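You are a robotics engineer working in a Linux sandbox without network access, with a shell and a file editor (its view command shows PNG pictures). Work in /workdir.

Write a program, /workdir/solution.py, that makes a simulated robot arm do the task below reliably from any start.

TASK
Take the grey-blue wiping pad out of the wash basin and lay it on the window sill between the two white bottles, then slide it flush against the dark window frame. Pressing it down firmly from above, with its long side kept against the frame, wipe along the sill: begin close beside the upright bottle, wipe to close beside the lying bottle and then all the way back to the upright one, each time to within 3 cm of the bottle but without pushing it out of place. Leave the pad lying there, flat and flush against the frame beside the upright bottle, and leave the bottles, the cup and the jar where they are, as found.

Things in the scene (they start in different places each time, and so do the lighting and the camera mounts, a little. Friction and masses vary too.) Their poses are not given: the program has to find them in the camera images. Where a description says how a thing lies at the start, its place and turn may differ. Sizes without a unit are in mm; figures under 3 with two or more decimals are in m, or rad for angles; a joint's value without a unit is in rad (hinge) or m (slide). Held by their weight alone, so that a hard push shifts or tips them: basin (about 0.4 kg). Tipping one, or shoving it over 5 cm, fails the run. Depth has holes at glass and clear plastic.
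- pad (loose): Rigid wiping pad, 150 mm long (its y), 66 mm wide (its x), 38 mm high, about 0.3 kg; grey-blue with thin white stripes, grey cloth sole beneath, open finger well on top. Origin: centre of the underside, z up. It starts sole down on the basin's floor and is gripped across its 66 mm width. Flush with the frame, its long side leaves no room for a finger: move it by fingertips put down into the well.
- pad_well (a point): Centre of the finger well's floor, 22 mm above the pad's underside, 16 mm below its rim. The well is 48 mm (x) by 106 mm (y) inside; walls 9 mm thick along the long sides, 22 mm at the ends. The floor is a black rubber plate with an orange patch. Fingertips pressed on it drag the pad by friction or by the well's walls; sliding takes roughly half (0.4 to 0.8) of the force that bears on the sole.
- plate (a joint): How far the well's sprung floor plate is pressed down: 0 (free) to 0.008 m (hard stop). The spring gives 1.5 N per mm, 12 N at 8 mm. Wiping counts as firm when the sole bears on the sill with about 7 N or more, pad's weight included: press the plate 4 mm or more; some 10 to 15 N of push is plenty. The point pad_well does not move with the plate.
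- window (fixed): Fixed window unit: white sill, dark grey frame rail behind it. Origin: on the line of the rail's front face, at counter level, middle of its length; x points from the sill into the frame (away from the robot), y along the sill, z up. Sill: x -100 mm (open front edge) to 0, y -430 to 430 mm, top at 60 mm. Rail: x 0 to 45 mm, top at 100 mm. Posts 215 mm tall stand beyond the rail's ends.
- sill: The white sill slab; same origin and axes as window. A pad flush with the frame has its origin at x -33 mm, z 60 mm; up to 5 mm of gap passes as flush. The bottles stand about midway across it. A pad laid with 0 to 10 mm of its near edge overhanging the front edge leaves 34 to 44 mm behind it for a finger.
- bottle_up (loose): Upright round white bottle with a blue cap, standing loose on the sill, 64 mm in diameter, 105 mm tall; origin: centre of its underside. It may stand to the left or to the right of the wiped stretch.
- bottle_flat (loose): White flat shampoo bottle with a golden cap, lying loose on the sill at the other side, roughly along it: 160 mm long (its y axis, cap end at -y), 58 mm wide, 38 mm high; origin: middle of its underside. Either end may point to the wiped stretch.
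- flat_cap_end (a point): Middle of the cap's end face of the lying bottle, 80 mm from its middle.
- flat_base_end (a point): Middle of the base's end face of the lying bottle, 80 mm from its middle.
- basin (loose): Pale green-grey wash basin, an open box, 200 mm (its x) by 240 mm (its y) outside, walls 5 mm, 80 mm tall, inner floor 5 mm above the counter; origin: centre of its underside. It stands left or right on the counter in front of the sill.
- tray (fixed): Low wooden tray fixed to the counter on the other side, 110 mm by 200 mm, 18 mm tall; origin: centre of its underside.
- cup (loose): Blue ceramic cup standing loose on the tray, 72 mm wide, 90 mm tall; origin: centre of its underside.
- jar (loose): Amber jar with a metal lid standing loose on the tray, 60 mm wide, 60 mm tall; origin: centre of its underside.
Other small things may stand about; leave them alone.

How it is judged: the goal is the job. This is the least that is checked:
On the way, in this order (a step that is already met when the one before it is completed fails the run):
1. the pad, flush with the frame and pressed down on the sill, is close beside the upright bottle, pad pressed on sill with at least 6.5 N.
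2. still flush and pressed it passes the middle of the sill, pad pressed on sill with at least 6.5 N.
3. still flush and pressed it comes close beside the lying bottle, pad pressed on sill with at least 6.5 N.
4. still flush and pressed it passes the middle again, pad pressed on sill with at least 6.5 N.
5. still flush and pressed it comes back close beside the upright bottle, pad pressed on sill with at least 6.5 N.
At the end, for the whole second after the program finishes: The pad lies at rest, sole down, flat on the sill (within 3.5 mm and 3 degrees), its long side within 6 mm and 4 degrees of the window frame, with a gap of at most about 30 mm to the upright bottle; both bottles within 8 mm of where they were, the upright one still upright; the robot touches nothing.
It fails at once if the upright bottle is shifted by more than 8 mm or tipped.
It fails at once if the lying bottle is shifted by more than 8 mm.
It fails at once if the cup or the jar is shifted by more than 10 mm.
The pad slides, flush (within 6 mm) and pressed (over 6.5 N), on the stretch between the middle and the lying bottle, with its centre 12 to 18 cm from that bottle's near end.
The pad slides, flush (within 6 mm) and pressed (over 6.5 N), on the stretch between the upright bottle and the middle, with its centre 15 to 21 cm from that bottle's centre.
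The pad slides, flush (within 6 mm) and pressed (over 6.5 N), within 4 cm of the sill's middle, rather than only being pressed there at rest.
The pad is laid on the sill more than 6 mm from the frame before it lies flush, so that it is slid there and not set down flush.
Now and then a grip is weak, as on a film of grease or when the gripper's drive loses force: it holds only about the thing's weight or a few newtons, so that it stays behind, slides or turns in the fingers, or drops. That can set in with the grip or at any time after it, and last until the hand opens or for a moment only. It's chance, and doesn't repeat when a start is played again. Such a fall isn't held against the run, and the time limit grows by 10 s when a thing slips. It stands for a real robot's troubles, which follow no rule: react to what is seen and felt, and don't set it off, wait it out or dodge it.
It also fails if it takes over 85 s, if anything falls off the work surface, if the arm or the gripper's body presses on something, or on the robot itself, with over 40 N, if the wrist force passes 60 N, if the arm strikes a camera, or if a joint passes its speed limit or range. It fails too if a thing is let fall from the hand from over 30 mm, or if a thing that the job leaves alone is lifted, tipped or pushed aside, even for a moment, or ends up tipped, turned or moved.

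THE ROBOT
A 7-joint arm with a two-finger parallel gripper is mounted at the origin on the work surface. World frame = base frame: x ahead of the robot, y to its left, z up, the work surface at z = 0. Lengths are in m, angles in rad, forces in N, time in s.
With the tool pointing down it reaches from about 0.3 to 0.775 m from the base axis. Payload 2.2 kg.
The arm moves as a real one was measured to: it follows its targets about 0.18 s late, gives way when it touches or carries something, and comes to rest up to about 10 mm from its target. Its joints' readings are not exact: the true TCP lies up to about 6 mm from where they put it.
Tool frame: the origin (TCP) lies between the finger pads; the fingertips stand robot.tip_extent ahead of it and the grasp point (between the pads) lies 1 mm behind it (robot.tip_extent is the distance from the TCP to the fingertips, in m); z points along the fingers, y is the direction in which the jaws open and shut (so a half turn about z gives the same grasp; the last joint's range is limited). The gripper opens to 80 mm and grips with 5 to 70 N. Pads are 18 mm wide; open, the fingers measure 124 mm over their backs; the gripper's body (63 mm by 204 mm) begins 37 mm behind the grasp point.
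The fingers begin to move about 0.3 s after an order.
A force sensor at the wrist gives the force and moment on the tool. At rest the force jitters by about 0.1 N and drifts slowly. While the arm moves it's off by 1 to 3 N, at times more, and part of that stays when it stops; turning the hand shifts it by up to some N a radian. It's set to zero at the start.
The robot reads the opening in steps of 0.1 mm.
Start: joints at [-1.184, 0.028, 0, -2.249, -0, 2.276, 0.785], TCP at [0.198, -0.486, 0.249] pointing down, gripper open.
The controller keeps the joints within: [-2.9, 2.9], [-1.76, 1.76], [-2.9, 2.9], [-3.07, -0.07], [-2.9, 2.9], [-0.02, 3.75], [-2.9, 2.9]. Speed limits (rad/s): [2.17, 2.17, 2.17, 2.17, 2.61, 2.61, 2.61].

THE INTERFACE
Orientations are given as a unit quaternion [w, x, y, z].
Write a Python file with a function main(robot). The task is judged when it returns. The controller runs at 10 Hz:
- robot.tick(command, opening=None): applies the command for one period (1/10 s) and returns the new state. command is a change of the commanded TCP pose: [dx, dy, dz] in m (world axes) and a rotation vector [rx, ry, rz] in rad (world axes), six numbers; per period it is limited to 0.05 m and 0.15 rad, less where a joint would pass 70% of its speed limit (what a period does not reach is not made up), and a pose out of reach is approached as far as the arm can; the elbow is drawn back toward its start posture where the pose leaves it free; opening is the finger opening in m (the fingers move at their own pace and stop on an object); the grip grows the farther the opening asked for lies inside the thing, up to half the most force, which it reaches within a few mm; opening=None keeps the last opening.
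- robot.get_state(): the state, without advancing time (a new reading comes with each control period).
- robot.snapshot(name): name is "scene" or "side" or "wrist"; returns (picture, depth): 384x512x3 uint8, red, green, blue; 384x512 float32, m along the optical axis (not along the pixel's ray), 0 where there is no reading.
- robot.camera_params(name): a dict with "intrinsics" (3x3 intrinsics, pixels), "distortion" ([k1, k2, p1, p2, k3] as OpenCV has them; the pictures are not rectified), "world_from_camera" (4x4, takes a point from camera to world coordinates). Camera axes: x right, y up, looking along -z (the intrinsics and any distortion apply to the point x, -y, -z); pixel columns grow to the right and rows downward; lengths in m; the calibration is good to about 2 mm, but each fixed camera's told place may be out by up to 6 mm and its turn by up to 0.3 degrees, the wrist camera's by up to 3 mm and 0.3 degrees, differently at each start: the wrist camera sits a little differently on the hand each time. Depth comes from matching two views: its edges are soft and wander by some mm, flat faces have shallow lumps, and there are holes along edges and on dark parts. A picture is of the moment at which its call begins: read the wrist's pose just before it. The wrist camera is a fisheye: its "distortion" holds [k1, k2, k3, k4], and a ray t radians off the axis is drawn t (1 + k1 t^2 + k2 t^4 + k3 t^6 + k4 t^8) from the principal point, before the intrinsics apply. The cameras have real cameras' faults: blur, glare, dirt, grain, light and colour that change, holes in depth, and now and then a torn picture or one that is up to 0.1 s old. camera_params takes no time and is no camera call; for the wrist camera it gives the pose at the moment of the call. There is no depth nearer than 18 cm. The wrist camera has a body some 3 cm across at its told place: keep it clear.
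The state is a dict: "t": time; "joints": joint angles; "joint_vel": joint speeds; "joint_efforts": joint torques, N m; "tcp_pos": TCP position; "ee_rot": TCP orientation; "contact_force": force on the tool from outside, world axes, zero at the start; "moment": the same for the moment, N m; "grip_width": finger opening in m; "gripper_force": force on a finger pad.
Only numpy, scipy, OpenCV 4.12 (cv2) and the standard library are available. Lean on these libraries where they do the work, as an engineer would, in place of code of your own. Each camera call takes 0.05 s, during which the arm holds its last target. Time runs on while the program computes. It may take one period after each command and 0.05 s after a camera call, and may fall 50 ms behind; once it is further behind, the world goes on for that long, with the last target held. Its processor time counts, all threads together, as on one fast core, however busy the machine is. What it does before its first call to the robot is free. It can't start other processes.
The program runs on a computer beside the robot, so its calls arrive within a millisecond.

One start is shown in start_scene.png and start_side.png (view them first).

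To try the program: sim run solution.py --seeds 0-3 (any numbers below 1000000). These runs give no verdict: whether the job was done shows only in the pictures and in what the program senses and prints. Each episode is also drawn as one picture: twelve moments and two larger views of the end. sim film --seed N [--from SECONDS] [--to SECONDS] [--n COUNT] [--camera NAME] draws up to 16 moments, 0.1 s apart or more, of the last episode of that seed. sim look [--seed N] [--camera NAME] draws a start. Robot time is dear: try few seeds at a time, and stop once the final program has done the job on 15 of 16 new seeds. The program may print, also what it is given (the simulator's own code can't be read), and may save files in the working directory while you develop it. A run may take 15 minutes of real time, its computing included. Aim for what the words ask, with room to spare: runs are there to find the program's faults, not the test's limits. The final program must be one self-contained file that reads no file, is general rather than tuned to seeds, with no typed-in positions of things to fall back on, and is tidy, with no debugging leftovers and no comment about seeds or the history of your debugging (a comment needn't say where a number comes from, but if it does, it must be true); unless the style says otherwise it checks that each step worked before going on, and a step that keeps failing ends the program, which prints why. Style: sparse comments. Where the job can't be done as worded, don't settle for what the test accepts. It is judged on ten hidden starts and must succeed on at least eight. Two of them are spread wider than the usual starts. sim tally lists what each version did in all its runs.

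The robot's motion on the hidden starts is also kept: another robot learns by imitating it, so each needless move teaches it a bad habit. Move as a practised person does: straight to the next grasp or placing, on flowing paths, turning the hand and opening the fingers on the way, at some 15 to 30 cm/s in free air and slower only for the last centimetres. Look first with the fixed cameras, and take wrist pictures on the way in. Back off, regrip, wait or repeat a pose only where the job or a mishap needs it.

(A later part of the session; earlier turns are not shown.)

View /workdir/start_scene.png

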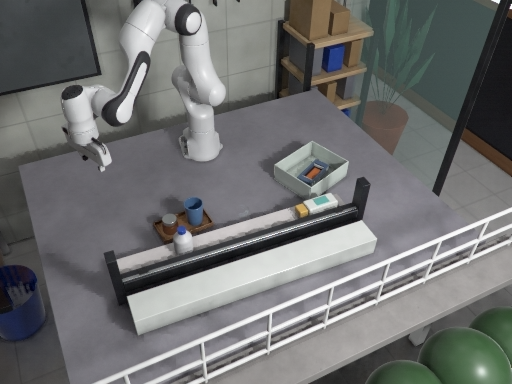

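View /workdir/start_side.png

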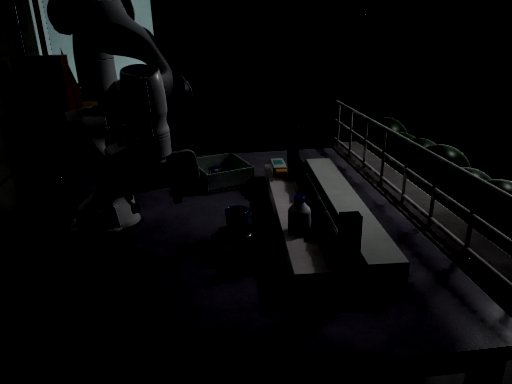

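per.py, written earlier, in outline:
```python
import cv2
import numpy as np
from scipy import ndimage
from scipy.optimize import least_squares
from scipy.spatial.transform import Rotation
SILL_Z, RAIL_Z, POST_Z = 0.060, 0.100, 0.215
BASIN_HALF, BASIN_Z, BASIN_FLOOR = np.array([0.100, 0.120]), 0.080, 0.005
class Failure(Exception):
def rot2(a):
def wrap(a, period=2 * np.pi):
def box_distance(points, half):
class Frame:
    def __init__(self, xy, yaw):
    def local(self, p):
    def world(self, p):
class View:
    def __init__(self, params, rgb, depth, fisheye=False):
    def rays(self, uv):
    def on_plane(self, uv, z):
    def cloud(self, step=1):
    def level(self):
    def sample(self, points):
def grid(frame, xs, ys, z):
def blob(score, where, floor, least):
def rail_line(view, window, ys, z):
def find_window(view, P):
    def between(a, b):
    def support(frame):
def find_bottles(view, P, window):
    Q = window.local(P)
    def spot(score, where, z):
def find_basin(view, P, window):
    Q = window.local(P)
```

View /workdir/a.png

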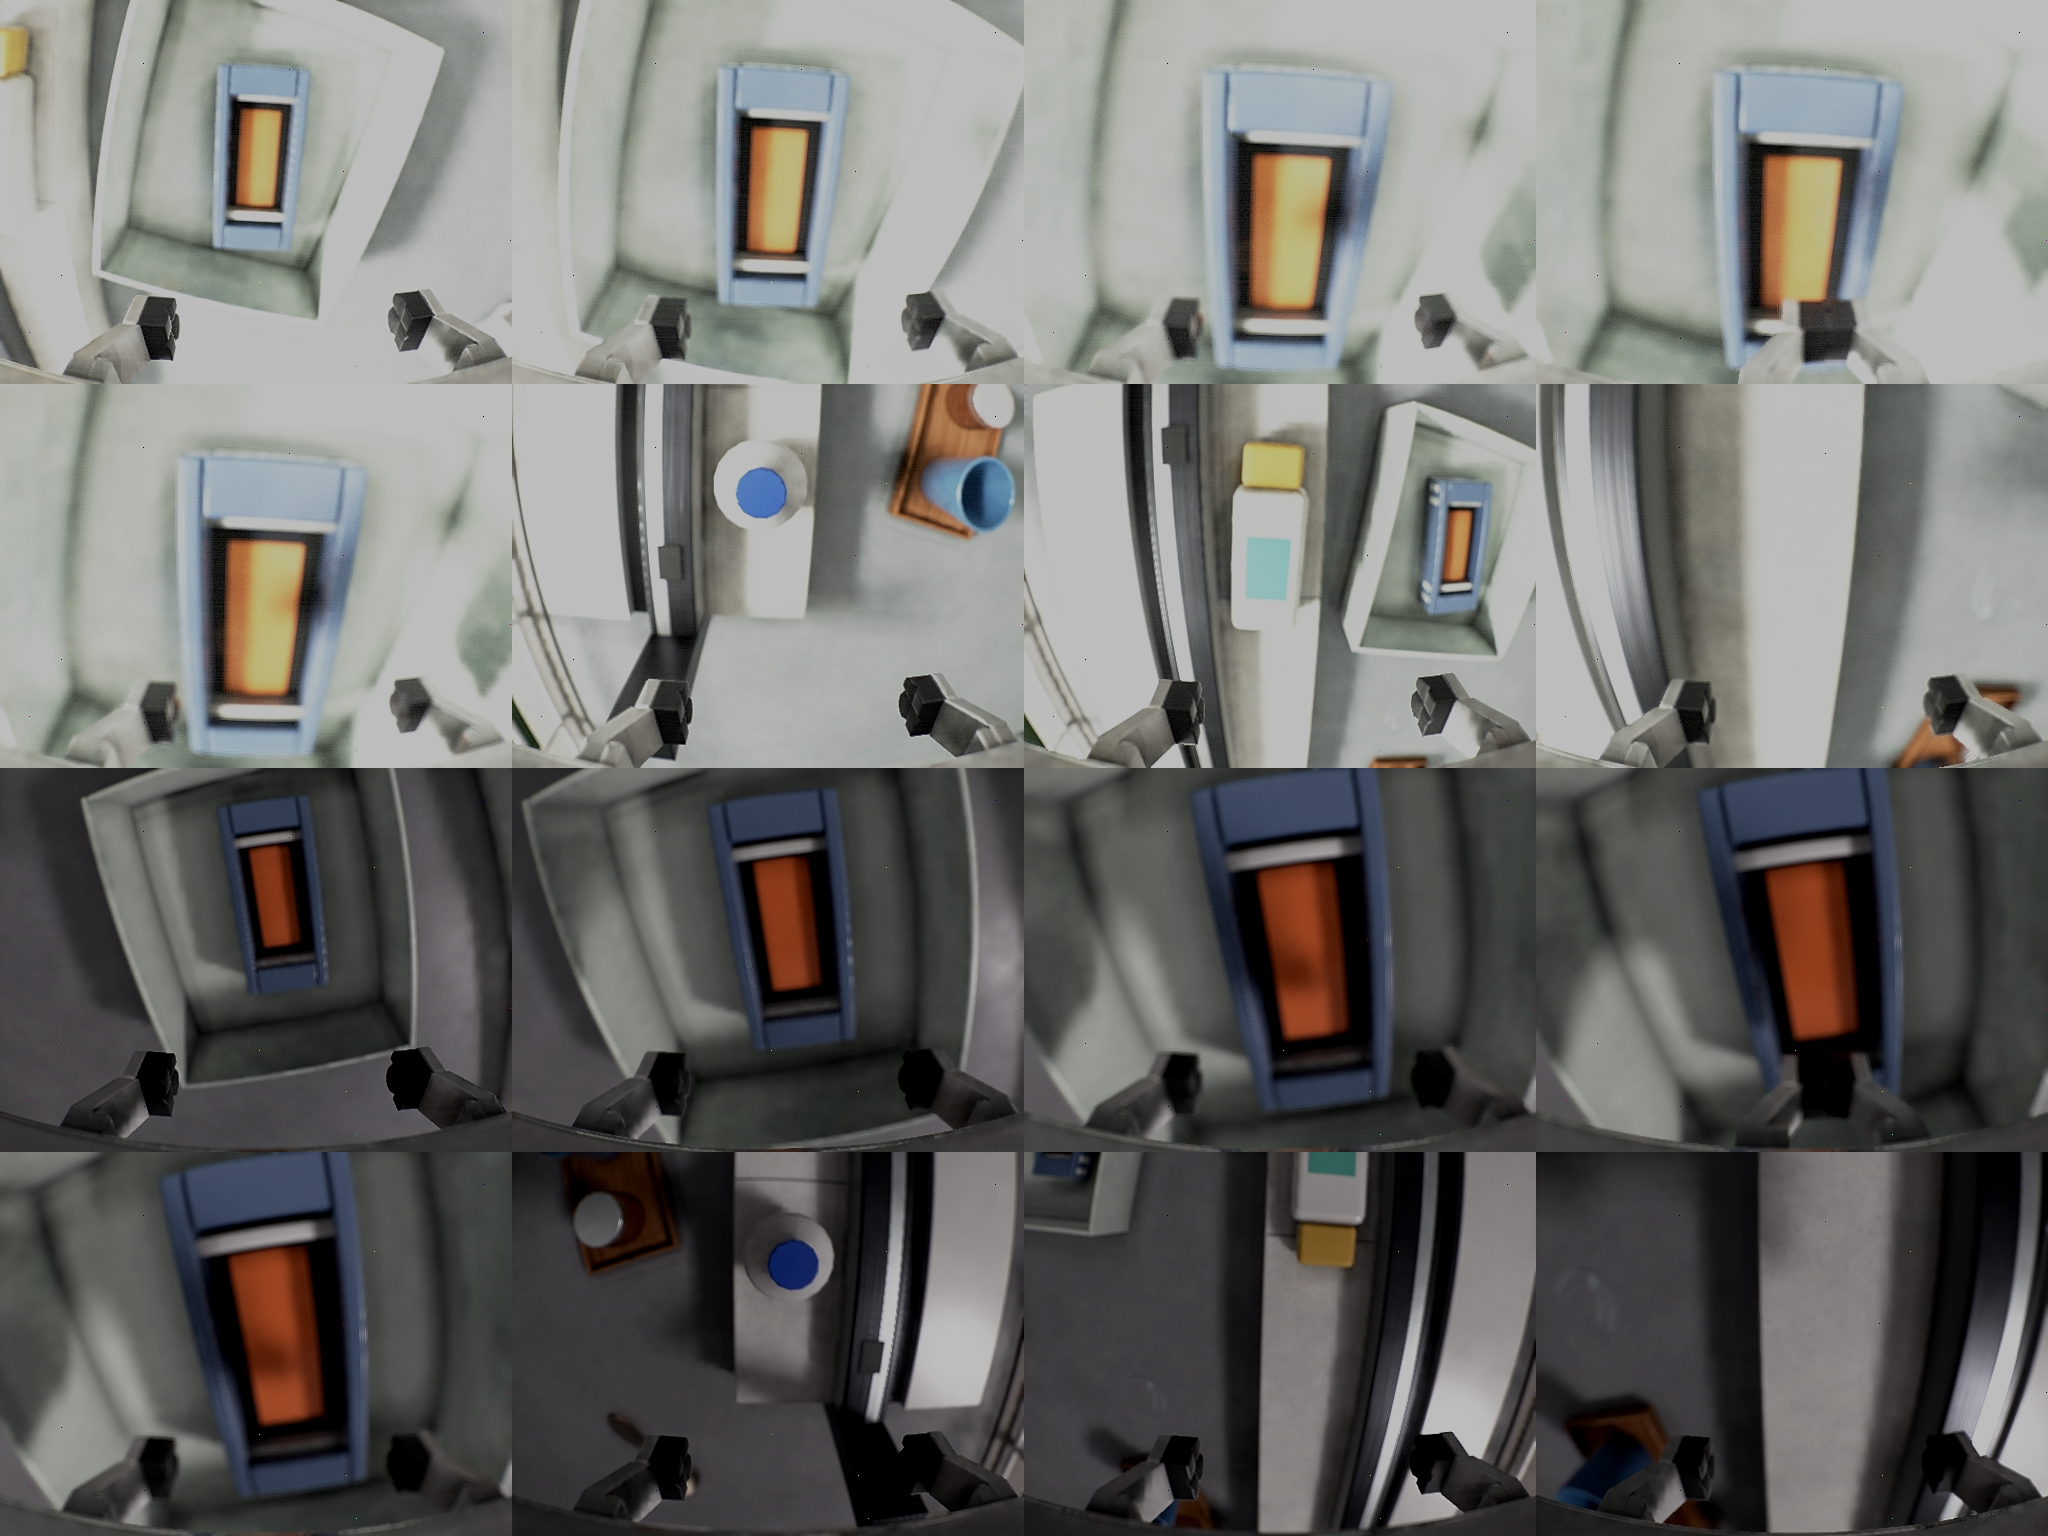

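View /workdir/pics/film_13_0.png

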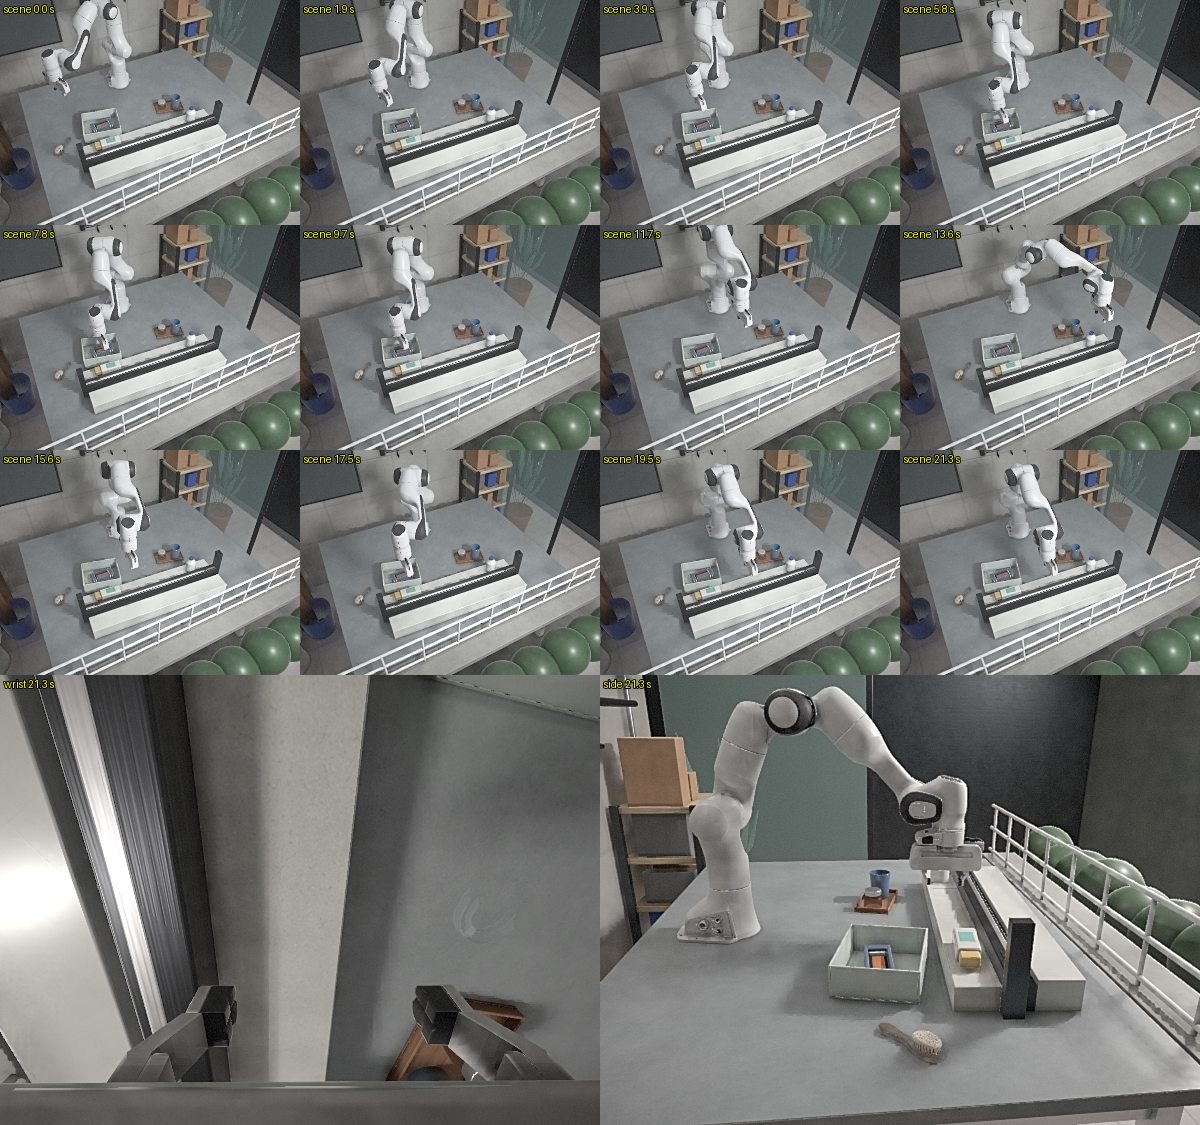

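```bash
cd /workdir; cat > t5.py <<'E'
from per import *
import pickle,glob
np.set_printoptions(precision=1,suppress=True,linewidth=200)
rows=[]
for f in sorted(glob.glob('d/e*.pkl')):
    d=pickle.load(open(f,'rb')); W=Frame(*d['W']); p=Frame(*d['p'])
    w=[View(x[3],x[4],x[5],True) for x in d['pics'] if x[0]=='wrist']
    for V in w[:3]+w[5:7]:
        r,g,b=np.moveaxis(V.rgb.astype(np.float32),-1,0)
        P=V.cloud()
        if V in w[:3]:
            uv=blob(((r-b)/(r+b+30)),r>-1,.2,30); q=V.on_plane(uv,.027)[:,:2]
            c,s,a=cv2.minAreaRect(q.astype(np.float32)); print('patch',(np.array(c)-p.xy)*1e3,np.array(s)*1e3,round(a-np.degrees(p.yaw),1),np.nanmedian(P[uv[:,1],uv[:,0],2])*1e3)
        else:
            for nm,sc,z,k in (('cap',(b-(r+g)/2)/(r+g+b+30),.165,0),('gold',((r+g)/2-b)/(r+g+b+30),.092,1),('teal',((g+b)/2-r)/(r+g+b+30),.098,2)):
                if (k==0)!=(V is w[5]): continue
                Q=W.local(V.on_plane(np.argwhere(r>-1)[:,::-1],z)).reshape(384,512,3)
                uv=blob(sc,np.linalg.norm(Q[...,:2]-d['b'][k][0],axis=-1)<.045,.05,30); q=Q[uv[:,1],uv[:,0],:2]
                print(nm,(q.min(0)-d['b'][k][0])*1e3,(q.max(0)-d['b'][k][0])*1e3,(q.mean(0)-d['b'][k][0])*1e3,np.nanmedian(P[uv[:,1],uv[:,0],2])*1e3)
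    g=np.arange(-.1,.1,.0005)
    ims=[w[2].sample(grid(p,g,g,.043)),w[5].sample(grid(W,g-.05,g+d['b'][0][0][1],.165)),w[6].sample(grid(W,g-.05,g+d['b'][2][0][1]+.2*(d['b'][1][0][1]-d['b'][2][0][1]),.098)),w[7].sample(grid(W,g-.05,g,.06))]
    ims=[np.nan_to_num(i)[...,::-1].astype(np.uint8).copy() for i in ims]
    for i in ims: i[::20,::20]=(0,0,255); i[200,::4]=i[::4,200]=(0,255,0)
    rows.append(np.hstack(ims))
    print(rail_line(w[7],W,np.arange(-.03,.03,.002),.06)[0].xy*1e3-W.xy*1e3)
cv2.imwrite('a.png',np.vstack(rows))
E
python3 t5.py
```

View /workdir/a.png

```text
patch [ 5.5 -1.1] [87.5 35.2] 87.0 30.59540302369984
patch [5.2 0.5] [86.4 34.6] 87.3 30.254588932733974
patch [5.4 3.8] [90.6 35.6] 87.4 nan
cap [ -8.  -16.4] [19.7 12. ] [ 6.  -2.1] 169.50156031822357
gold [-17.8 -23.9] [37.3 16.3] [ 8.1 -3.8] 97.68182981100071
teal [-11.7 -29.8] [25.7 24.2] [ 7.1 -4. ] 102.68028558263742
[0. 0.]
patch [14.8 21. ] [82.8 32.4] 98.9 28.028395144596402
patch [13.5 21.5] [82.7 32.4] 99.1 27.681357311834965
patch [12.7 21. ] [83.3 33.2] 98.5 nan
cap [-12.  -13.6] [15.9 14.1] [1.8 0.2] 165.68845164336014
gold [-14.1 -17. ] [33.4 18.7] [9.2 1.8] 93.60149265238499
teal [ -6.  -25.9] [29.  -6.9] [ 11.7 -16.7] 98.90883403840489
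[ 1.5 -0. ]
/workdir/t5.py:13: RuntimeWarning: All-NaN slice encountered
  c,s,a=cv2.minAreaRect(q.astype(np.float32)); print('patch',(np.array(c)-p.xy)*1e3,np.array(s)*1e3,round(a-np.degrees(p.yaw),1),np.nanmedian(P[uv[:,1],uv[:,0],2])*1e3)
```

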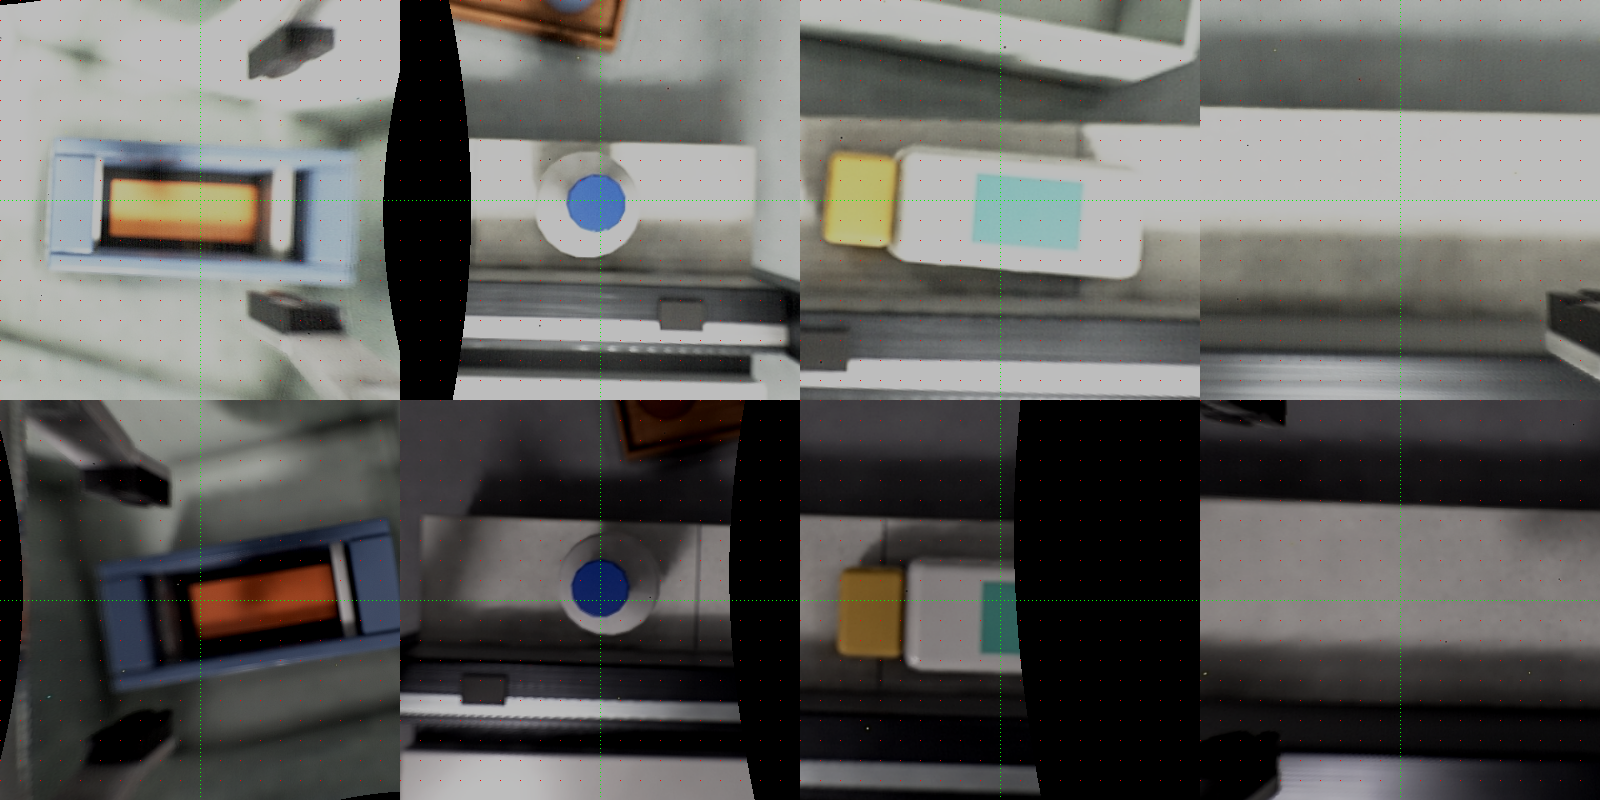

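```bash
cd /workdir; cat > solution.py <<'E'
"""Take the wiping pad out of the basin, slide it against the window frame and wipe the sill."""
import cv2
import numpy as np
from scipy import ndimage
from scipy.optimize import least_squares
from scipy.spatial.transform import Rotation

cv2.setNumThreads(1)

SILL_Z, SILL_DEPTH, RAIL_Z, POST_SPAN = 0.060, 0.100, 0.100, 0.885
BASIN_HALF, BASIN_Z, BASIN_FLOOR = np.array([0.100, 0.120]), 0.080, 0.005
PAD_HALF, PAD_Z, WELL_Z = np.array([0.033, 0.075]), 0.038, 0.022
PATCH = np.array([0.033, 0.084])
BOTTLE_R, BLUE_CAP_Z = 0.032, 0.158
FLAT_HALF, GOLD_CAP_Y, GOLD_CAP_Z, LABEL_Y, LABEL_Z = 0.080, -0.062, 0.079, 0.021, 0.098

LAG = 0.17
TIP = 0.008
BITE = 0.012
LAY_X, LAY_GAP, WIPE_GAP = -0.068, 0.030, 0.014
PRESS, LEAN = 11.5, 5.0
UP = np.array([0.0, 0.0, 1.0])


class Failure(Exception):
    pass


def rot2(angle):
    return np.array([[np.cos(angle), -np.sin(angle)], [np.sin(angle), np.cos(angle)]])


def wrap(angle, period=2 * np.pi):
    return (angle + period / 2) % period - period / 2


def limited(vector, most):
    return vector * min(1.0, most / max(np.linalg.norm(vector), 1e-9))


def box_distance(points, half):
    q = np.abs(points) - half
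    return np.linalg.norm(np.maximum(q, 0), axis=-1) + np.minimum(q.max(-1), 0)


class Frame:
    """A level frame; heights pass through unchanged."""

    def __init__(self, xy, yaw):
        self.xy, self.yaw = np.array(xy[:2], float), float(yaw)

    def local(self, points):
        p = np.array(points, float)
        p[..., :2] = (p[..., :2] - self.xy) @ rot2(self.yaw)
        return p

    def world(self, points):
        p = np.array(points, float)
        p[..., :2] = p[..., :2] @ rot2(self.yaw).T + self.xy
        return p

    def turned(self, vector):
        return Frame([0, 0], self.yaw).world(vector)

    def grid(self, xs, ys, z):
        x, y = np.meshgrid(xs, ys, indexing="ij")
        return self.world(np.stack([x, y, np.full_like(x, z)], -1))


class View:
    """A picture with the pose and lens of its camera."""

    def __init__(self, params, rgb, depth, fisheye=False):
        self.K, self.D = np.array(params["intrinsics"], float), np.array(params["distortion"], float)
        pose = np.array(params["world_from_camera"], float)
        self.R, self.eye = pose[:3, :3] * [1, -1, -1], pose[:3, 3]
        self.rgb, self.depth = rgb.astype(np.float32), depth
        self.lens = cv2.fisheye if fisheye else cv2

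    def rays(self, uv):
        xy = self.lens.undistortPoints(np.array(uv, float).reshape(-1, 1, 2), self.K, self.D)[:, 0]
        return np.c_[xy, np.ones(len(xy))] @ self.R.T

    def on_plane(self, uv, z):
        rays = self.rays(uv)
        return self.eye + rays * ((z - self.eye[2]) / rays[:, 2:])

    def points(self, uv):
        depth = self.depth[uv[..., 1], uv[..., 0]].reshape(-1, 1)
        return (self.eye + self.rays(uv) * np.where(depth > 0, depth, np.nan)).reshape(*uv.shape[:-1], 3)

    def cloud(self, step=1):
        v, u = np.mgrid[:self.depth.shape[0]:step, :self.depth.shape[1]:step]
        return self.points(np.stack([u, v], -1))

    def sample(self, grid):
        p = (grid.reshape(-1, 1, 3) - self.eye) @ self.R
        uv = self.lens.projectPoints(p, np.zeros(3), np.zeros(3), self.K, self.D)[0]
        uv = uv.reshape(*grid.shape[:2], 2).astype(np.float32)
        return cv2.remap(self.rgb, uv, None, cv2.INTER_LINEAR, borderValue=(np.nan,) * 3)

    def level(self):
        """Correct tilt and depth scale so that the counter lies at z = 0."""
        for _ in range(2):
            p = self.cloud(4).reshape(-1, 3)
            p = p[(np.abs(p[:, 2]) < 0.03) & (np.abs(p[:, 0] - 0.5) < 0.35) & (np.abs(p[:, 1]) < 0.6)]
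            A, keep = np.c_[p[:, :2], np.ones(len(p))], np.ones(len(p), bool)
            for _ in range(4):
                plane = np.linalg.lstsq(A[keep], p[keep, 2], rcond=None)[0]
                error = p[:, 2] - A @ plane
                keep = np.abs(error) < 2.5 * error[keep].std()
            self.R = Rotation.from_rotvec([-plane[1], plane[0], 0]).as_matrix() @ self.R
            self.depth = self.depth * (self.eye[2] / (self.eye[2] - plane @ [*self.eye[:2], 1]))


def blob(score, where, floor, least):
    """Pixels of the strongest patch of a colour score, or None."""
    score = np.where(where, cv2.GaussianBlur(score.astype(np.float32), (0, 0), 0.7), 0)
    labels, n = ndimage.label(score > floor)
    if n == 0:
        return None
    part = labels == 1 + np.argmax(np.bincount(labels.ravel(), score.ravel())[1:])
    part = ndimage.binary_dilation(part, iterations=2) & (score > 0.5 * np.percentile(score[part], 85))
    return np.argwhere(part)[:, ::-1] if part.sum() >= least else None


def rectangle(points):
    """Frame (y along the long side) and size of the least rectangle around the points."""
    centre, size, angle = cv2.minAreaRect((1000 * points[:, :2]).astype(np.float32))
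    yaw = np.radians(angle + (90 if size[0] > size[1] else 0))
    return Frame(np.array(centre) / 1000, wrap(yaw, np.pi)), np.sort(size) / 1000


def find_window(view, cloud):
    x, y, z = np.moveaxis(cloud, -1, 0)
    labels, _ = ndimage.label((z > 0.175) & (z < 0.25) & (x > 0.3) & (x < 1.0) & (np.abs(y) < 0.8))
    tops = [np.median(cloud[labels == i], 0)[:2] for i, n in enumerate(np.bincount(labels.ravel())) if 25 < n < 900]
    slab = cloud[(z > 0.045) & (z < 0.115)][::3]

    def between(a, b):
        frame = Frame((a + b) / 2, np.arctan2(*(b - a)[::-1]) - np.pi / 2)
        return Frame(frame.world([-0.028, 0]), frame.yaw)

    def support(frame):
        x, y, z = frame.local(slab).T
        fits = np.abs(z - np.where(x < 0, SILL_Z, RAIL_Z)) < 0.01
        return np.sum(fits & (np.abs(y) < 0.43) & (x > -SILL_DEPTH) & (x < 0.045))

    frames = [between(a, b) for a in tops for b in tops
              if b[1] > a[1] and abs(np.linalg.norm(b - a) - POST_SPAN) < 0.04]
    if not frames:
        raise Failure("the window's posts are not seen")
    window = max(frames, key=support)

    # The rail's top edge: where the picture first turns from the white sill to dark.
    xs, ys = np.arange(-0.03, 0.02, 0.001), np.arange(-0.38, 0.38, 0.004)
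    grey = view.sample(window.grid(xs, ys, RAIL_Z)).mean(-1)
    dark = np.median(grey, 1).min()
    edge = xs[np.argmax(grey < dark + 0.3 * (np.median(grey[:10]) - dark), 0)]
    offset, slope = least_squares(lambda c: c[0] + c[1] * ys - edge, [np.median(edge), 0],
                                  loss="cauchy", f_scale=0.0015).x
    return Frame(window.world([offset - 0.001, 0]), window.yaw - slope)


def find_bottles(view, cloud, window):
    """Centre of the upright bottle and near end of the lying one, in the window's frame."""
    x, y, z = np.moveaxis(window.local(cloud), -1, 0)
    over = (x > -0.11) & (x < 0.01) & (np.abs(y) < 0.46) & (z > 0.045)
    r, g, b = np.moveaxis(view.rgb / np.median(view.rgb[over & (z < 0.075)], 0), -1, 0)

    def spot(name, score, where, height):
        uv = blob(score, ndimage.binary_closing(where, iterations=2), 0.12, 12)
        if uv is None:
            raise Failure(f"the {name} is not seen")
        return window.local(view.on_plane(uv, height).mean(0))[:2]

    upright = spot("blue cap", b - (r + g) / 2, ndimage.binary_dilation(over & (z > 0.125), iterations=3), BLUE_CAP_Z)
    far = over & (np.abs(y - upright[1]) > 0.25)
    cap = spot("golden cap", (r + g) / 2 - b, far, GOLD_CAP_Z)
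    label = spot("lying bottle's label", (g + b) / 2 - r, far, LABEL_Z)
    if abs(np.linalg.norm(label - cap) - (LABEL_Y - GOLD_CAP_Y)) > 0.012:
        raise Failure("the lying bottle is not seen clearly")
    axis = (label - cap) / np.linalg.norm(label - cap)
    middle = (cap + label - (GOLD_CAP_Y + LABEL_Y) * axis) / 2
    return upright, middle + FLAT_HALF * axis * np.sign(axis @ (upright - middle))


def find_basin(cloud, window):
    x, y, z = np.moveaxis(cloud, -1, 0)
    front = window.local(cloud)[..., 0] < -SILL_DEPTH - 0.008
    p = cloud[front & (z > 0.045) & (z < 0.095) & (np.hypot(x, y) > 0.2) & (x > 0.1) & (np.abs(y) < 0.7)][:, :2]
    cells = tuple(((p - p.min(0)) / 0.008).astype(int).T)
    occupied = np.zeros(np.max(cells, 1) + 1, bool)
    occupied[cells] = True
    labels = ndimage.label(ndimage.binary_dilation(occupied))[0][cells]
    p = p[labels == np.bincount(labels).argmax()][::2]
    fit = min((least_squares(lambda c: box_distance(Frame(c, c[2]).local(p), BASIN_HALF - 0.0025),
                             [*rectangle(p)[0].xy, yaw], loss="cauchy", f_scale=0.005, x_scale=[1, 1, 10])
               for yaw in (-1.0, 0.0, 1.0)), key=lambda f: f.cost)
    if np.median(np.abs(fit.fun)) > 0.008:
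        raise Failure("the basin is not seen")
    return Frame(fit.x, wrap(fit.x[2], np.pi))


def find_pad_in_basin(view, cloud, basin):
    """A first guess, for the wrist camera to improve."""
    inside = box_distance(basin.local(cloud)[..., :2], BASIN_HALF) < 0
    r, g, b = np.moveaxis(view.rgb / np.median(view.rgb[inside], 0), -1, 0)
    uv = blob((r - b) / (r + b + 0.2), inside, 0.2, 30)
    return basin if uv is None else rectangle(view.on_plane(uv, BASIN_FLOOR + WELL_Z))[0]


def orange_outlines(view):
    r, g, b = np.moveaxis(cv2.blur(view.rgb, (3, 3)), -1, 0)
    mask = ((r - b > 0.22 * (r + b + 30)) & (r > 0.95 * g)).astype(np.uint8)
    outlines = cv2.findContours(mask, cv2.RETR_EXTERNAL, cv2.CHAIN_APPROX_NONE)[0]
    return [c[:, 0] for c in outlines if cv2.contourArea(c) > 400]


def see_patch(view, z):
    """The pad's frame, if its whole orange patch is in the wrist picture at about height z."""
    for outline in orange_outlines(view):
        if outline.min() > 1 and np.all(outline.max(0) < np.array(view.depth.shape[::-1]) - 2):
            frame, size = rectangle(view.on_plane(outline, z))
            if np.all(np.abs(size - PATCH) < [0.007, 0.011]):
                return frame
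    return None


def see_patch_end(view, hand, z):
    """The pad's frame from the end of its patch that the hand does not hide."""
    for outline in orange_outlines(view):
        p = hand.local(view.on_plane(outline, z))
        end = np.percentile(p[:, 0], 95)
        if abs(np.median(p[:, 1])) < 0.025 and 0.024 < np.ptp(p[:, 1]) < 0.048:
            across = p[p[:, 0] > end - 0.02, 1]
            return np.array([end - PATCH[1] / 2, (across.min() + across.max()) / 2])
    return None


def see_pad_end(view, window, guess):
    """Where along the sill the scene camera sees the flush pad, from the foot of its end face."""
    side = np.sign(window.local(view.eye)[1])
    ys = guess + side * (PAD_HALF[1] + np.arange(0.03, -0.04, -0.001))
    r, _, b = np.median(view.sample(window.grid(np.arange(-0.064, -0.047, 0.002), ys, SILL_Z + 0.005)), 0).T
    blue = (b - r) / (b + r + 30)
    blue -= np.median(blue[:12])
    if not blue.max() > 0.08:
        return None
    first = np.argmax(blue > 0.5 * blue.max())
    return ys[first] - side * PAD_HALF[1] if first > 8 else None


def rounded_path(corners, radii):
    """Closely spaced points along a polyline with rounded corners."""
    corners = np.array(corners, float)
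    u = np.linspace(0, 1, 20)[:, None]
    points = [corners[:1]]
    for a, b, c, radius in zip(corners, corners[1:], corners[2:], radii):
        enter, leave = b + limited(points[-1][-1] - b, radius), b + limited(0.6 * (c - b), radius)
        points.append((1 - u) ** 2 * enter + 2 * u * (1 - u) * b + u ** 2 * leave)
    points = np.vstack(points + [corners[-1:]])
    length = np.r_[0, np.cumsum(np.linalg.norm(np.diff(points, axis=0), axis=1))]
    along = np.linspace(0, length[-1], max(int(length[-1] / 0.002), 8))
    return np.stack([np.interp(along, length, column) for column in points.T], 1), along


def timing(points, along, top, last, accel=0.7):
    """Time of arrival at each point under limits on speed and acceleration."""
    ds = max(along[1], 1e-6)
    bend = np.linalg.norm(np.gradient(np.gradient(points, ds, axis=0), ds, axis=0), axis=1)
    squared = np.minimum(top ** 2, accel / (bend + 1e-6))
    squared[0], squared[-1] = 0, last ** 2
    ramp = 2 * accel * along
    squared = np.minimum(np.minimum.accumulate(squared - ramp) + ramp,
                         np.minimum.accumulate((squared + 0.6 * ramp)[::-1])[::-1] - 0.6 * ramp)
    speed = np.sqrt(np.maximum(squared, 1e-8))
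    return np.r_[0, np.cumsum(2 * ds / (speed[1:] + speed[:-1]))]


def hand_rotation(yaw):
    return Rotation.from_euler("xz", [np.pi, yaw])


class Arm:
    """Follows a reference pose, hand down; the yaw is the direction of the camera's side."""

    def __init__(self, robot):
        self.robot, self.state = robot, robot.get_state()
        self.ref, self.yaw = self.pos.copy(), self.hand.yaw
        self.sent_pos, self.sent_rot = self.pos.copy(), self.rot
        self.bias, self.twist = np.zeros(3), np.zeros(3)
        self.velocity, self.dt = np.zeros(3), 0.1
        self.history = [np.r_[self.now, self.ref, self.yaw]]

    @property
    def now(self):
        return self.robot.get_state()["t"]

    @property
    def pos(self):
        return np.array(self.state["tcp_pos"])

    @property
    def rot(self):
        return Rotation.from_quat(self.state["ee_rot"], scalar_first=True)

    @property
    def hand(self):
        x = self.rot.apply([1, 0, 0])
        return Frame(self.pos, np.arctan2(x[1], x[0]))

    @property
    def force(self):
        return np.array(self.state["contact_force"])

    @property
    def width(self):
        return self.state["grip_width"]

    def step(self, ref=None, yaw=None, opening=None, trim=(1, 1, 1)):
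        """One period. The arm's standing error is trimmed out along the axes in `trim`."""
        self.ref = self.ref if ref is None else np.array(ref, float)
        self.yaw = self.yaw if yaw is None else yaw
        move = limited(self.ref + self.bias - self.sent_pos, 0.049)
        rot = Rotation.from_rotvec(self.twist) * hand_rotation(self.yaw)
        turn = limited((rot * self.sent_rot.inv()).as_rotvec(), 0.148)
        before, then = self.pos, self.state["t"]
        self.state = self.robot.tick(np.r_[move, turn], opening)
        self.sent_pos, self.sent_rot = self.sent_pos + move, Rotation.from_rotvec(turn) * self.sent_rot
        self.dt = max(self.state["t"] - then, 0.1)
        self.velocity = (self.pos - before) / self.dt

        self.history = self.history[-6:] + [np.r_[self.state["t"], self.ref, self.yaw]]
        times, *columns = np.transpose(self.history)
        due = np.array([np.interp(self.state["t"] - LAG, times, column) for column in columns])
        self.bias = limited(self.bias + 0.25 * limited(due[:3] - self.pos, 0.008) * trim, 0.02)
        askew = (hand_rotation(due[3]) * self.rot.inv()).as_rotvec()
        self.twist = limited(self.twist + 0.2 * limited(askew, 0.02), 0.08)

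    def travel(self, corners, radii=(), yaw=None, top=0.28, last=0.0, turn=(0.0, 0.85), shift=None, opening=None):
        """Run along a rounded path, yielding after each period.

        The hand turns over the share `turn` of the way. `shift` (x, y, z, yaw) may be changed
        meanwhile; the path is eased over by that much.
        """
        points, along = rounded_path([self.ref, *corners], radii)
        times = timing(points, along, top, last)
        start, swing = self.yaw, 0.0 if yaw is None else yaw - self.yaw
        begin, end = np.interp(np.array(turn) * along[-1], along, times)
        stretch = max(1.0, abs(swing) / 0.85 / (end - begin))
        eased, t, clock = np.zeros(4), 0.0, self.now - 0.1
        while t < times[-1]:
            dt, clock = min(self.now - clock, 0.16), self.now
            t += dt / (stretch if begin <= t < end else 1.0)
            if shift is not None:
                eased += np.r_[limited(0.6 * (shift - eased)[:3], 0.012), np.clip(0.6 * (shift - eased)[3], -0.1, 0.1)]
            u = np.clip((t - begin) / (end - begin), 0, 1)
            ref = np.array([np.interp(t, times, column) for column in points.T])
            self.step(ref + eased[:3], start + swing * u * u * (3 - 2 * u) + eased[3], opening)
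            yield

    def go(self, *args, **kwargs):
        for _ in self.travel(*args, **kwargs):
            pass

    def feel_down(self, goal, speed, touch, yaw=None):
        """Creep down to `goal`; True if something pushes back with `touch` newtons first."""
        free = [self.force[2]]
        for _ in range(40):
            ref = np.r_[self.ref[:2] + limited(goal[:2] - self.ref[:2], 0.004), max(self.ref[2] - 0.1 * speed, goal[2] - 0.003)]
            self.step(ref, yaw, trim=(1, 1, 0))
            if self.force[2] - np.median(free) > touch:
                return True
            if self.pos[2] < goal[2] + 0.0005:
                break
            if len(free) < 4:
                free.append(self.force[2])
        return False

    def wrist(self):
        self.state = self.robot.get_state()
        return View(self.robot.camera_params("wrist"), *self.robot.snapshot("wrist"), fisheye=True)


class Job:
    def __init__(self, robot):
        self.robot, self.arm = robot, Arm(robot)

    def survey(self):
        shots = [self.robot.snapshot("scene") for _ in range(3)]
        view = View(self.robot.camera_params("scene"), *(np.median(stack, 0) for stack in zip(*shots)))
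        view.level()
        cloud = view.cloud()
        self.scene = view
        self.window = find_window(view, cloud)
        self.upright, self.flat_end = find_bottles(view, cloud, self.window)
        self.basin = find_basin(cloud, self.window)
        self.side = np.sign(self.upright[1] - self.flat_end[1])
        self.home_y = self.upright[1] - self.side * (BOTTLE_R + PAD_HALF[1] + WIPE_GAP)
        self.turn_y = self.flat_end[1] + self.side * (PAD_HALF[1] + WIPE_GAP)
        return find_pad_in_basin(view, cloud, self.basin)

    def grasp(self, pad, floor):
        arm = self.arm
        yaw = pad.yaw + np.sign(pad.xy[1]) * np.pi / 2
        goal = np.r_[pad.xy, floor + PAD_Z - BITE + TIP]
        shift, seen = np.zeros(4), []
        over = np.r_[pad.xy, 0.21]
        for _ in arm.travel([over, goal + 0.026 * UP], [0.10], yaw, last=0.04, turn=(0, 0.8), shift=shift, opening=0.08):
            if np.linalg.norm(arm.pos[:2] - pad.xy) < 0.09:
                found = see_patch(arm.wrist(), floor + WELL_Z)
                if found:
                    seen.append([*(found.xy - pad.xy), 0, wrap(found.yaw - pad.yaw, np.pi)])
                    shift[:] = np.median(seen[-3:], 0)
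        if not seen:
            raise Failure("the wrist camera does not see the pad")
        touched = arm.feel_down(goal + shift[:3], 0.03, 3.0, yaw + shift[3])
        if touched:
            arm.ref[2] += 0.002
        self.hang = arm.pos[2] - floor
        for _ in range(12):
            arm.step(opening=0.05, trim=(0, 0, 0))
            if arm.state["gripper_force"] > 15:
                break

    def carry(self):
        arm, window = self.arm, self.window
        yaw = window.yaw + np.sign(arm.yaw) * np.pi / 2
        start = window.local(arm.ref)
        y = self.home_y - self.side * (LAY_GAP - WIPE_GAP)
        height = 0.105 + self.hang
        via = [start[0], y] if self.side * (start[1] - y) > -0.05 else [LAY_X, (start[1] + 2 * y) / 3]
        goal = window.world([LAY_X, y, SILL_Z + self.hang])
        corners = [np.r_[arm.ref[:2], height], window.world([*via, height]), np.r_[goal[:2], height], goal + 0.012 * UP]
        for _ in arm.travel(corners, [0.035, 0.08, 0.03], yaw, last=0.03, turn=(0.2, 0.85)):
            see_patch_end(arm.wrist(), arm.hand, arm.pos[2] - self.hang + WELL_Z)
        arm.feel_down(goal - 0.012 * UP, 0.025, 4.0)
        self.sill_z = arm.pos[2] - self.hang
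        arm.ref[2] += 0.002
        for _ in range(10):
            arm.step(opening=0.08, trim=(0, 0, 0))
            if arm.width > 0.070:
                break

    def enter_well(self):
        arm = self.arm
        above = np.r_[arm.pos[:2], self.sill_z + PAD_Z + TIP + 0.012]
        arm.go([above])
        while arm.width > 0.02:
            arm.step(opening=0.0)
            see_patch_end(arm.wrist(), arm.hand, self.sill_z + WELL_Z)
        self.zero = arm.force
        arm.go([np.r_[above[:2], self.sill_z + WELL_Z + TIP]], last=0.03)
        for _ in range(20):
            if self.push(0, 0)[2] > PRESS - 2:
                return
        raise Failure("no press")

    def load(self):
        """What the hand exerts, in the window's frame, with z downward."""
        return Frame([0, 0], self.window.yaw).local(self.arm.force - self.zero) * [-1, -1, 1]

    def push(self, dx, dy):
        dz = np.clip(0.00025 * (self.load()[2] - PRESS), -0.003, 0.002)
        self.arm.step(self.arm.ref + self.window.turned([dx, dy, dz]), trim=(0, 0, 0))
        return self.load()

    def make_flush(self):
        for _ in range(40):
            load = self.push(0.004, 0)
            see_patch_end(self.arm.wrist(), self.arm.hand, self.arm.pos[2] - TIP)
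            if load[0] > 16:
                return
        raise Failure("no flush")

    def stroke(self, goal):
        arm, window, speed = self.arm, self.window, 0.0
        for i in range(100):
            y = window.local(arm.pos)[1]
            rest = goal - y - 0.2 * (arm.velocity @ window.turned([0, 1, 0]))
            if abs(rest) < 0.002:
                return
            speed += np.clip(np.sign(rest) * min(0.13, 0.012 + 2.2 * abs(rest)) - speed, -0.05, 0.05)
            self.push(np.clip(0.00015 * (LEAN - self.load()[0]), -0.002, 0.002), speed * 0.15)
            if i % 2:
                see_patch_end(arm.wrist(), arm.hand, arm.pos[2] - TIP)
            else:
                self.scene.rgb = self.robot.snapshot("scene")[0].astype(np.float32)
                see_pad_end(self.scene, window, window.local(arm.pos)[1])

    def run(self):
        pad = self.survey()
        self.grasp(pad, BASIN_FLOOR)
        self.carry()
        self.enter_well()
        self.make_flush()
        self.stroke(self.home_y - self.side * 0.01)
        self.stroke(self.turn_y - self.side * -0.01)
        self.stroke(self.home_y - self.side * 0.01)
        self.arm.go([self.arm.pos + 0.1 * UP])


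def main(robot):
    try:
        Job(robot).run()
    except Failure as failure:
        print("Stopped:", failure)
E
cat > hook.py <<'E'

import pickle as _pk, sys as _sys, os as _os
_L=[]; _P=[]; _J=[]; _N=[]
def _tag():
    f=_sys._getframe(2)
    while f and not (isinstance(f.f_locals.get('self'),Job) and f.f_code.co_name not in('push','load')): f=f.f_back
    return f.f_code.co_name if f else ''
_st=Arm.step
def _step(s,*a,**k):
    _st(s,*a,**k); _L.append(dict(s.state,tag=_tag(),ref=s.ref.copy(),sent=s.sent_pos.copy(),yaw=s.yaw,notes=list(_N))); _N.clear()
Arm.step=_step
def _wrapf(n):
    f=globals()[n]
    def g(*a,**k):
        r=f(*a,**k); _N.append((n,(r.xy,r.yaw) if isinstance(r,Frame) else r)); return r
    globals()[n]=g
for _n in [n for n in globals() if n.startswith('see_')]: _wrapf(_n)
class _R:
    def __init__(s,r): s.r=r
    def __getattr__(s,n): return getattr(s.r,n)
    def snapshot(s,n):
        p=s.r.camera_params(n); st=s.r.get_state(); o=s.r.snapshot(n); _P.append((n,st,p,o[0],o[1].astype(np.float16))); return o
_ji=Job.__init__
def _init(s,*a): _ji(s,*a); _J.append(s)
Job.__init__=_init
_main=main
def main(robot):
    r=_R(robot)
    try:
        _main(r)
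        if '_after' in globals(): _after(_J[0])
    finally:
        j=_J[0]; name='d/r%d.pkl'%abs(int(_P[0][2]['world_from_camera'][0,3]*1e6)%10000)
        info={k:((v.xy,v.yaw) if isinstance(v,Frame) else v) for k,v in vars(j).items() if isinstance(v,(Frame,float,np.ndarray,np.floating))}
        _pk.dump(dict(L=_L,P=_P,info=info),open(name,'wb')); print(name)
E
cat > go.sh <<'E'
cat solution.py hook.py $2 > dev.py; sim run dev.py --seeds $1
E
cat > show.py <<'E'
import sys,pickle,numpy as np
from solution import *
np.set_printoptions(precision=1,suppress=True,linewidth=220)
d=pickle.load(open('d/r%s.pkl'%sys.argv[1],'rb')); W=Frame(*d['info']['window'])
t0,t1=(float(sys.argv[2]),float(sys.argv[3])) if len(sys.argv)>2 else (0,99)
print({k:(np.round(np.hstack([v]if not isinstance(v,tuple) else v)*1e3,1).tolist()) for k,v in d['info'].items()})
f=lambda v:' '.join('%.1f'%x for x in v)
for s in d['L']:
    if not t0<=s['t']<=t1: continue
    R=Rotation.from_quat(s['ee_rot'],scalar_first=True); e=np.degrees((R*hand_rotation(s['yaw']).inv()).as_rotvec())
    p=W.local(s['tcp_pos']); n=''
    for k,v in s['notes']:
        n+=' '+k[4:]+':'+('-' if v is None else f(np.r_[W.local(v[0])*1e3,np.degrees(v[1])]) if isinstance(v,tuple) else f(np.atleast_1d(v)*1e3))
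    print(s['tag'][:6],'%.2f'%s['t'],'|',f(p*1e3),'| r',f((W.local(s['ref'])-p)*1e3),'| c',f((W.local(s['sent'])-p)*1e3),'| e',f(e),'| F',f(Frame([0,0],W.yaw).local(s['contact_force'])),'| w %.1f %.0f'%(s['grip_width']*1e3,s['gripper_force']),n)
E
bash go.sh 0
```

```text
seed 0: stopped at 22.77 s: the program stopped with an error, or used up its computing time (22.77 s, 0.17 s of it while the program computed)
  peaks (forces smoothed over 0.04 s; joint_speed as a share of its limit): {'wrist_N': 24.83, 'joint_speed': 0.37}
  printed:
    Traceback (most recent call last):
      File "/workdir/dev.py", line 543, in main
        _pk.dump(dict(L=_L,P=_P,info=info),open(name,'wb')); print(name)
        ~~~~~~~~^^^^^^^^^^^^^^^^^^^^^^^^^^^^^^^^^^^^^^^^^^^
    OSError: [Errno 27] File too large
seed 0 drawn, picture: /workdir/pics/film_14_0.png
1 run
```

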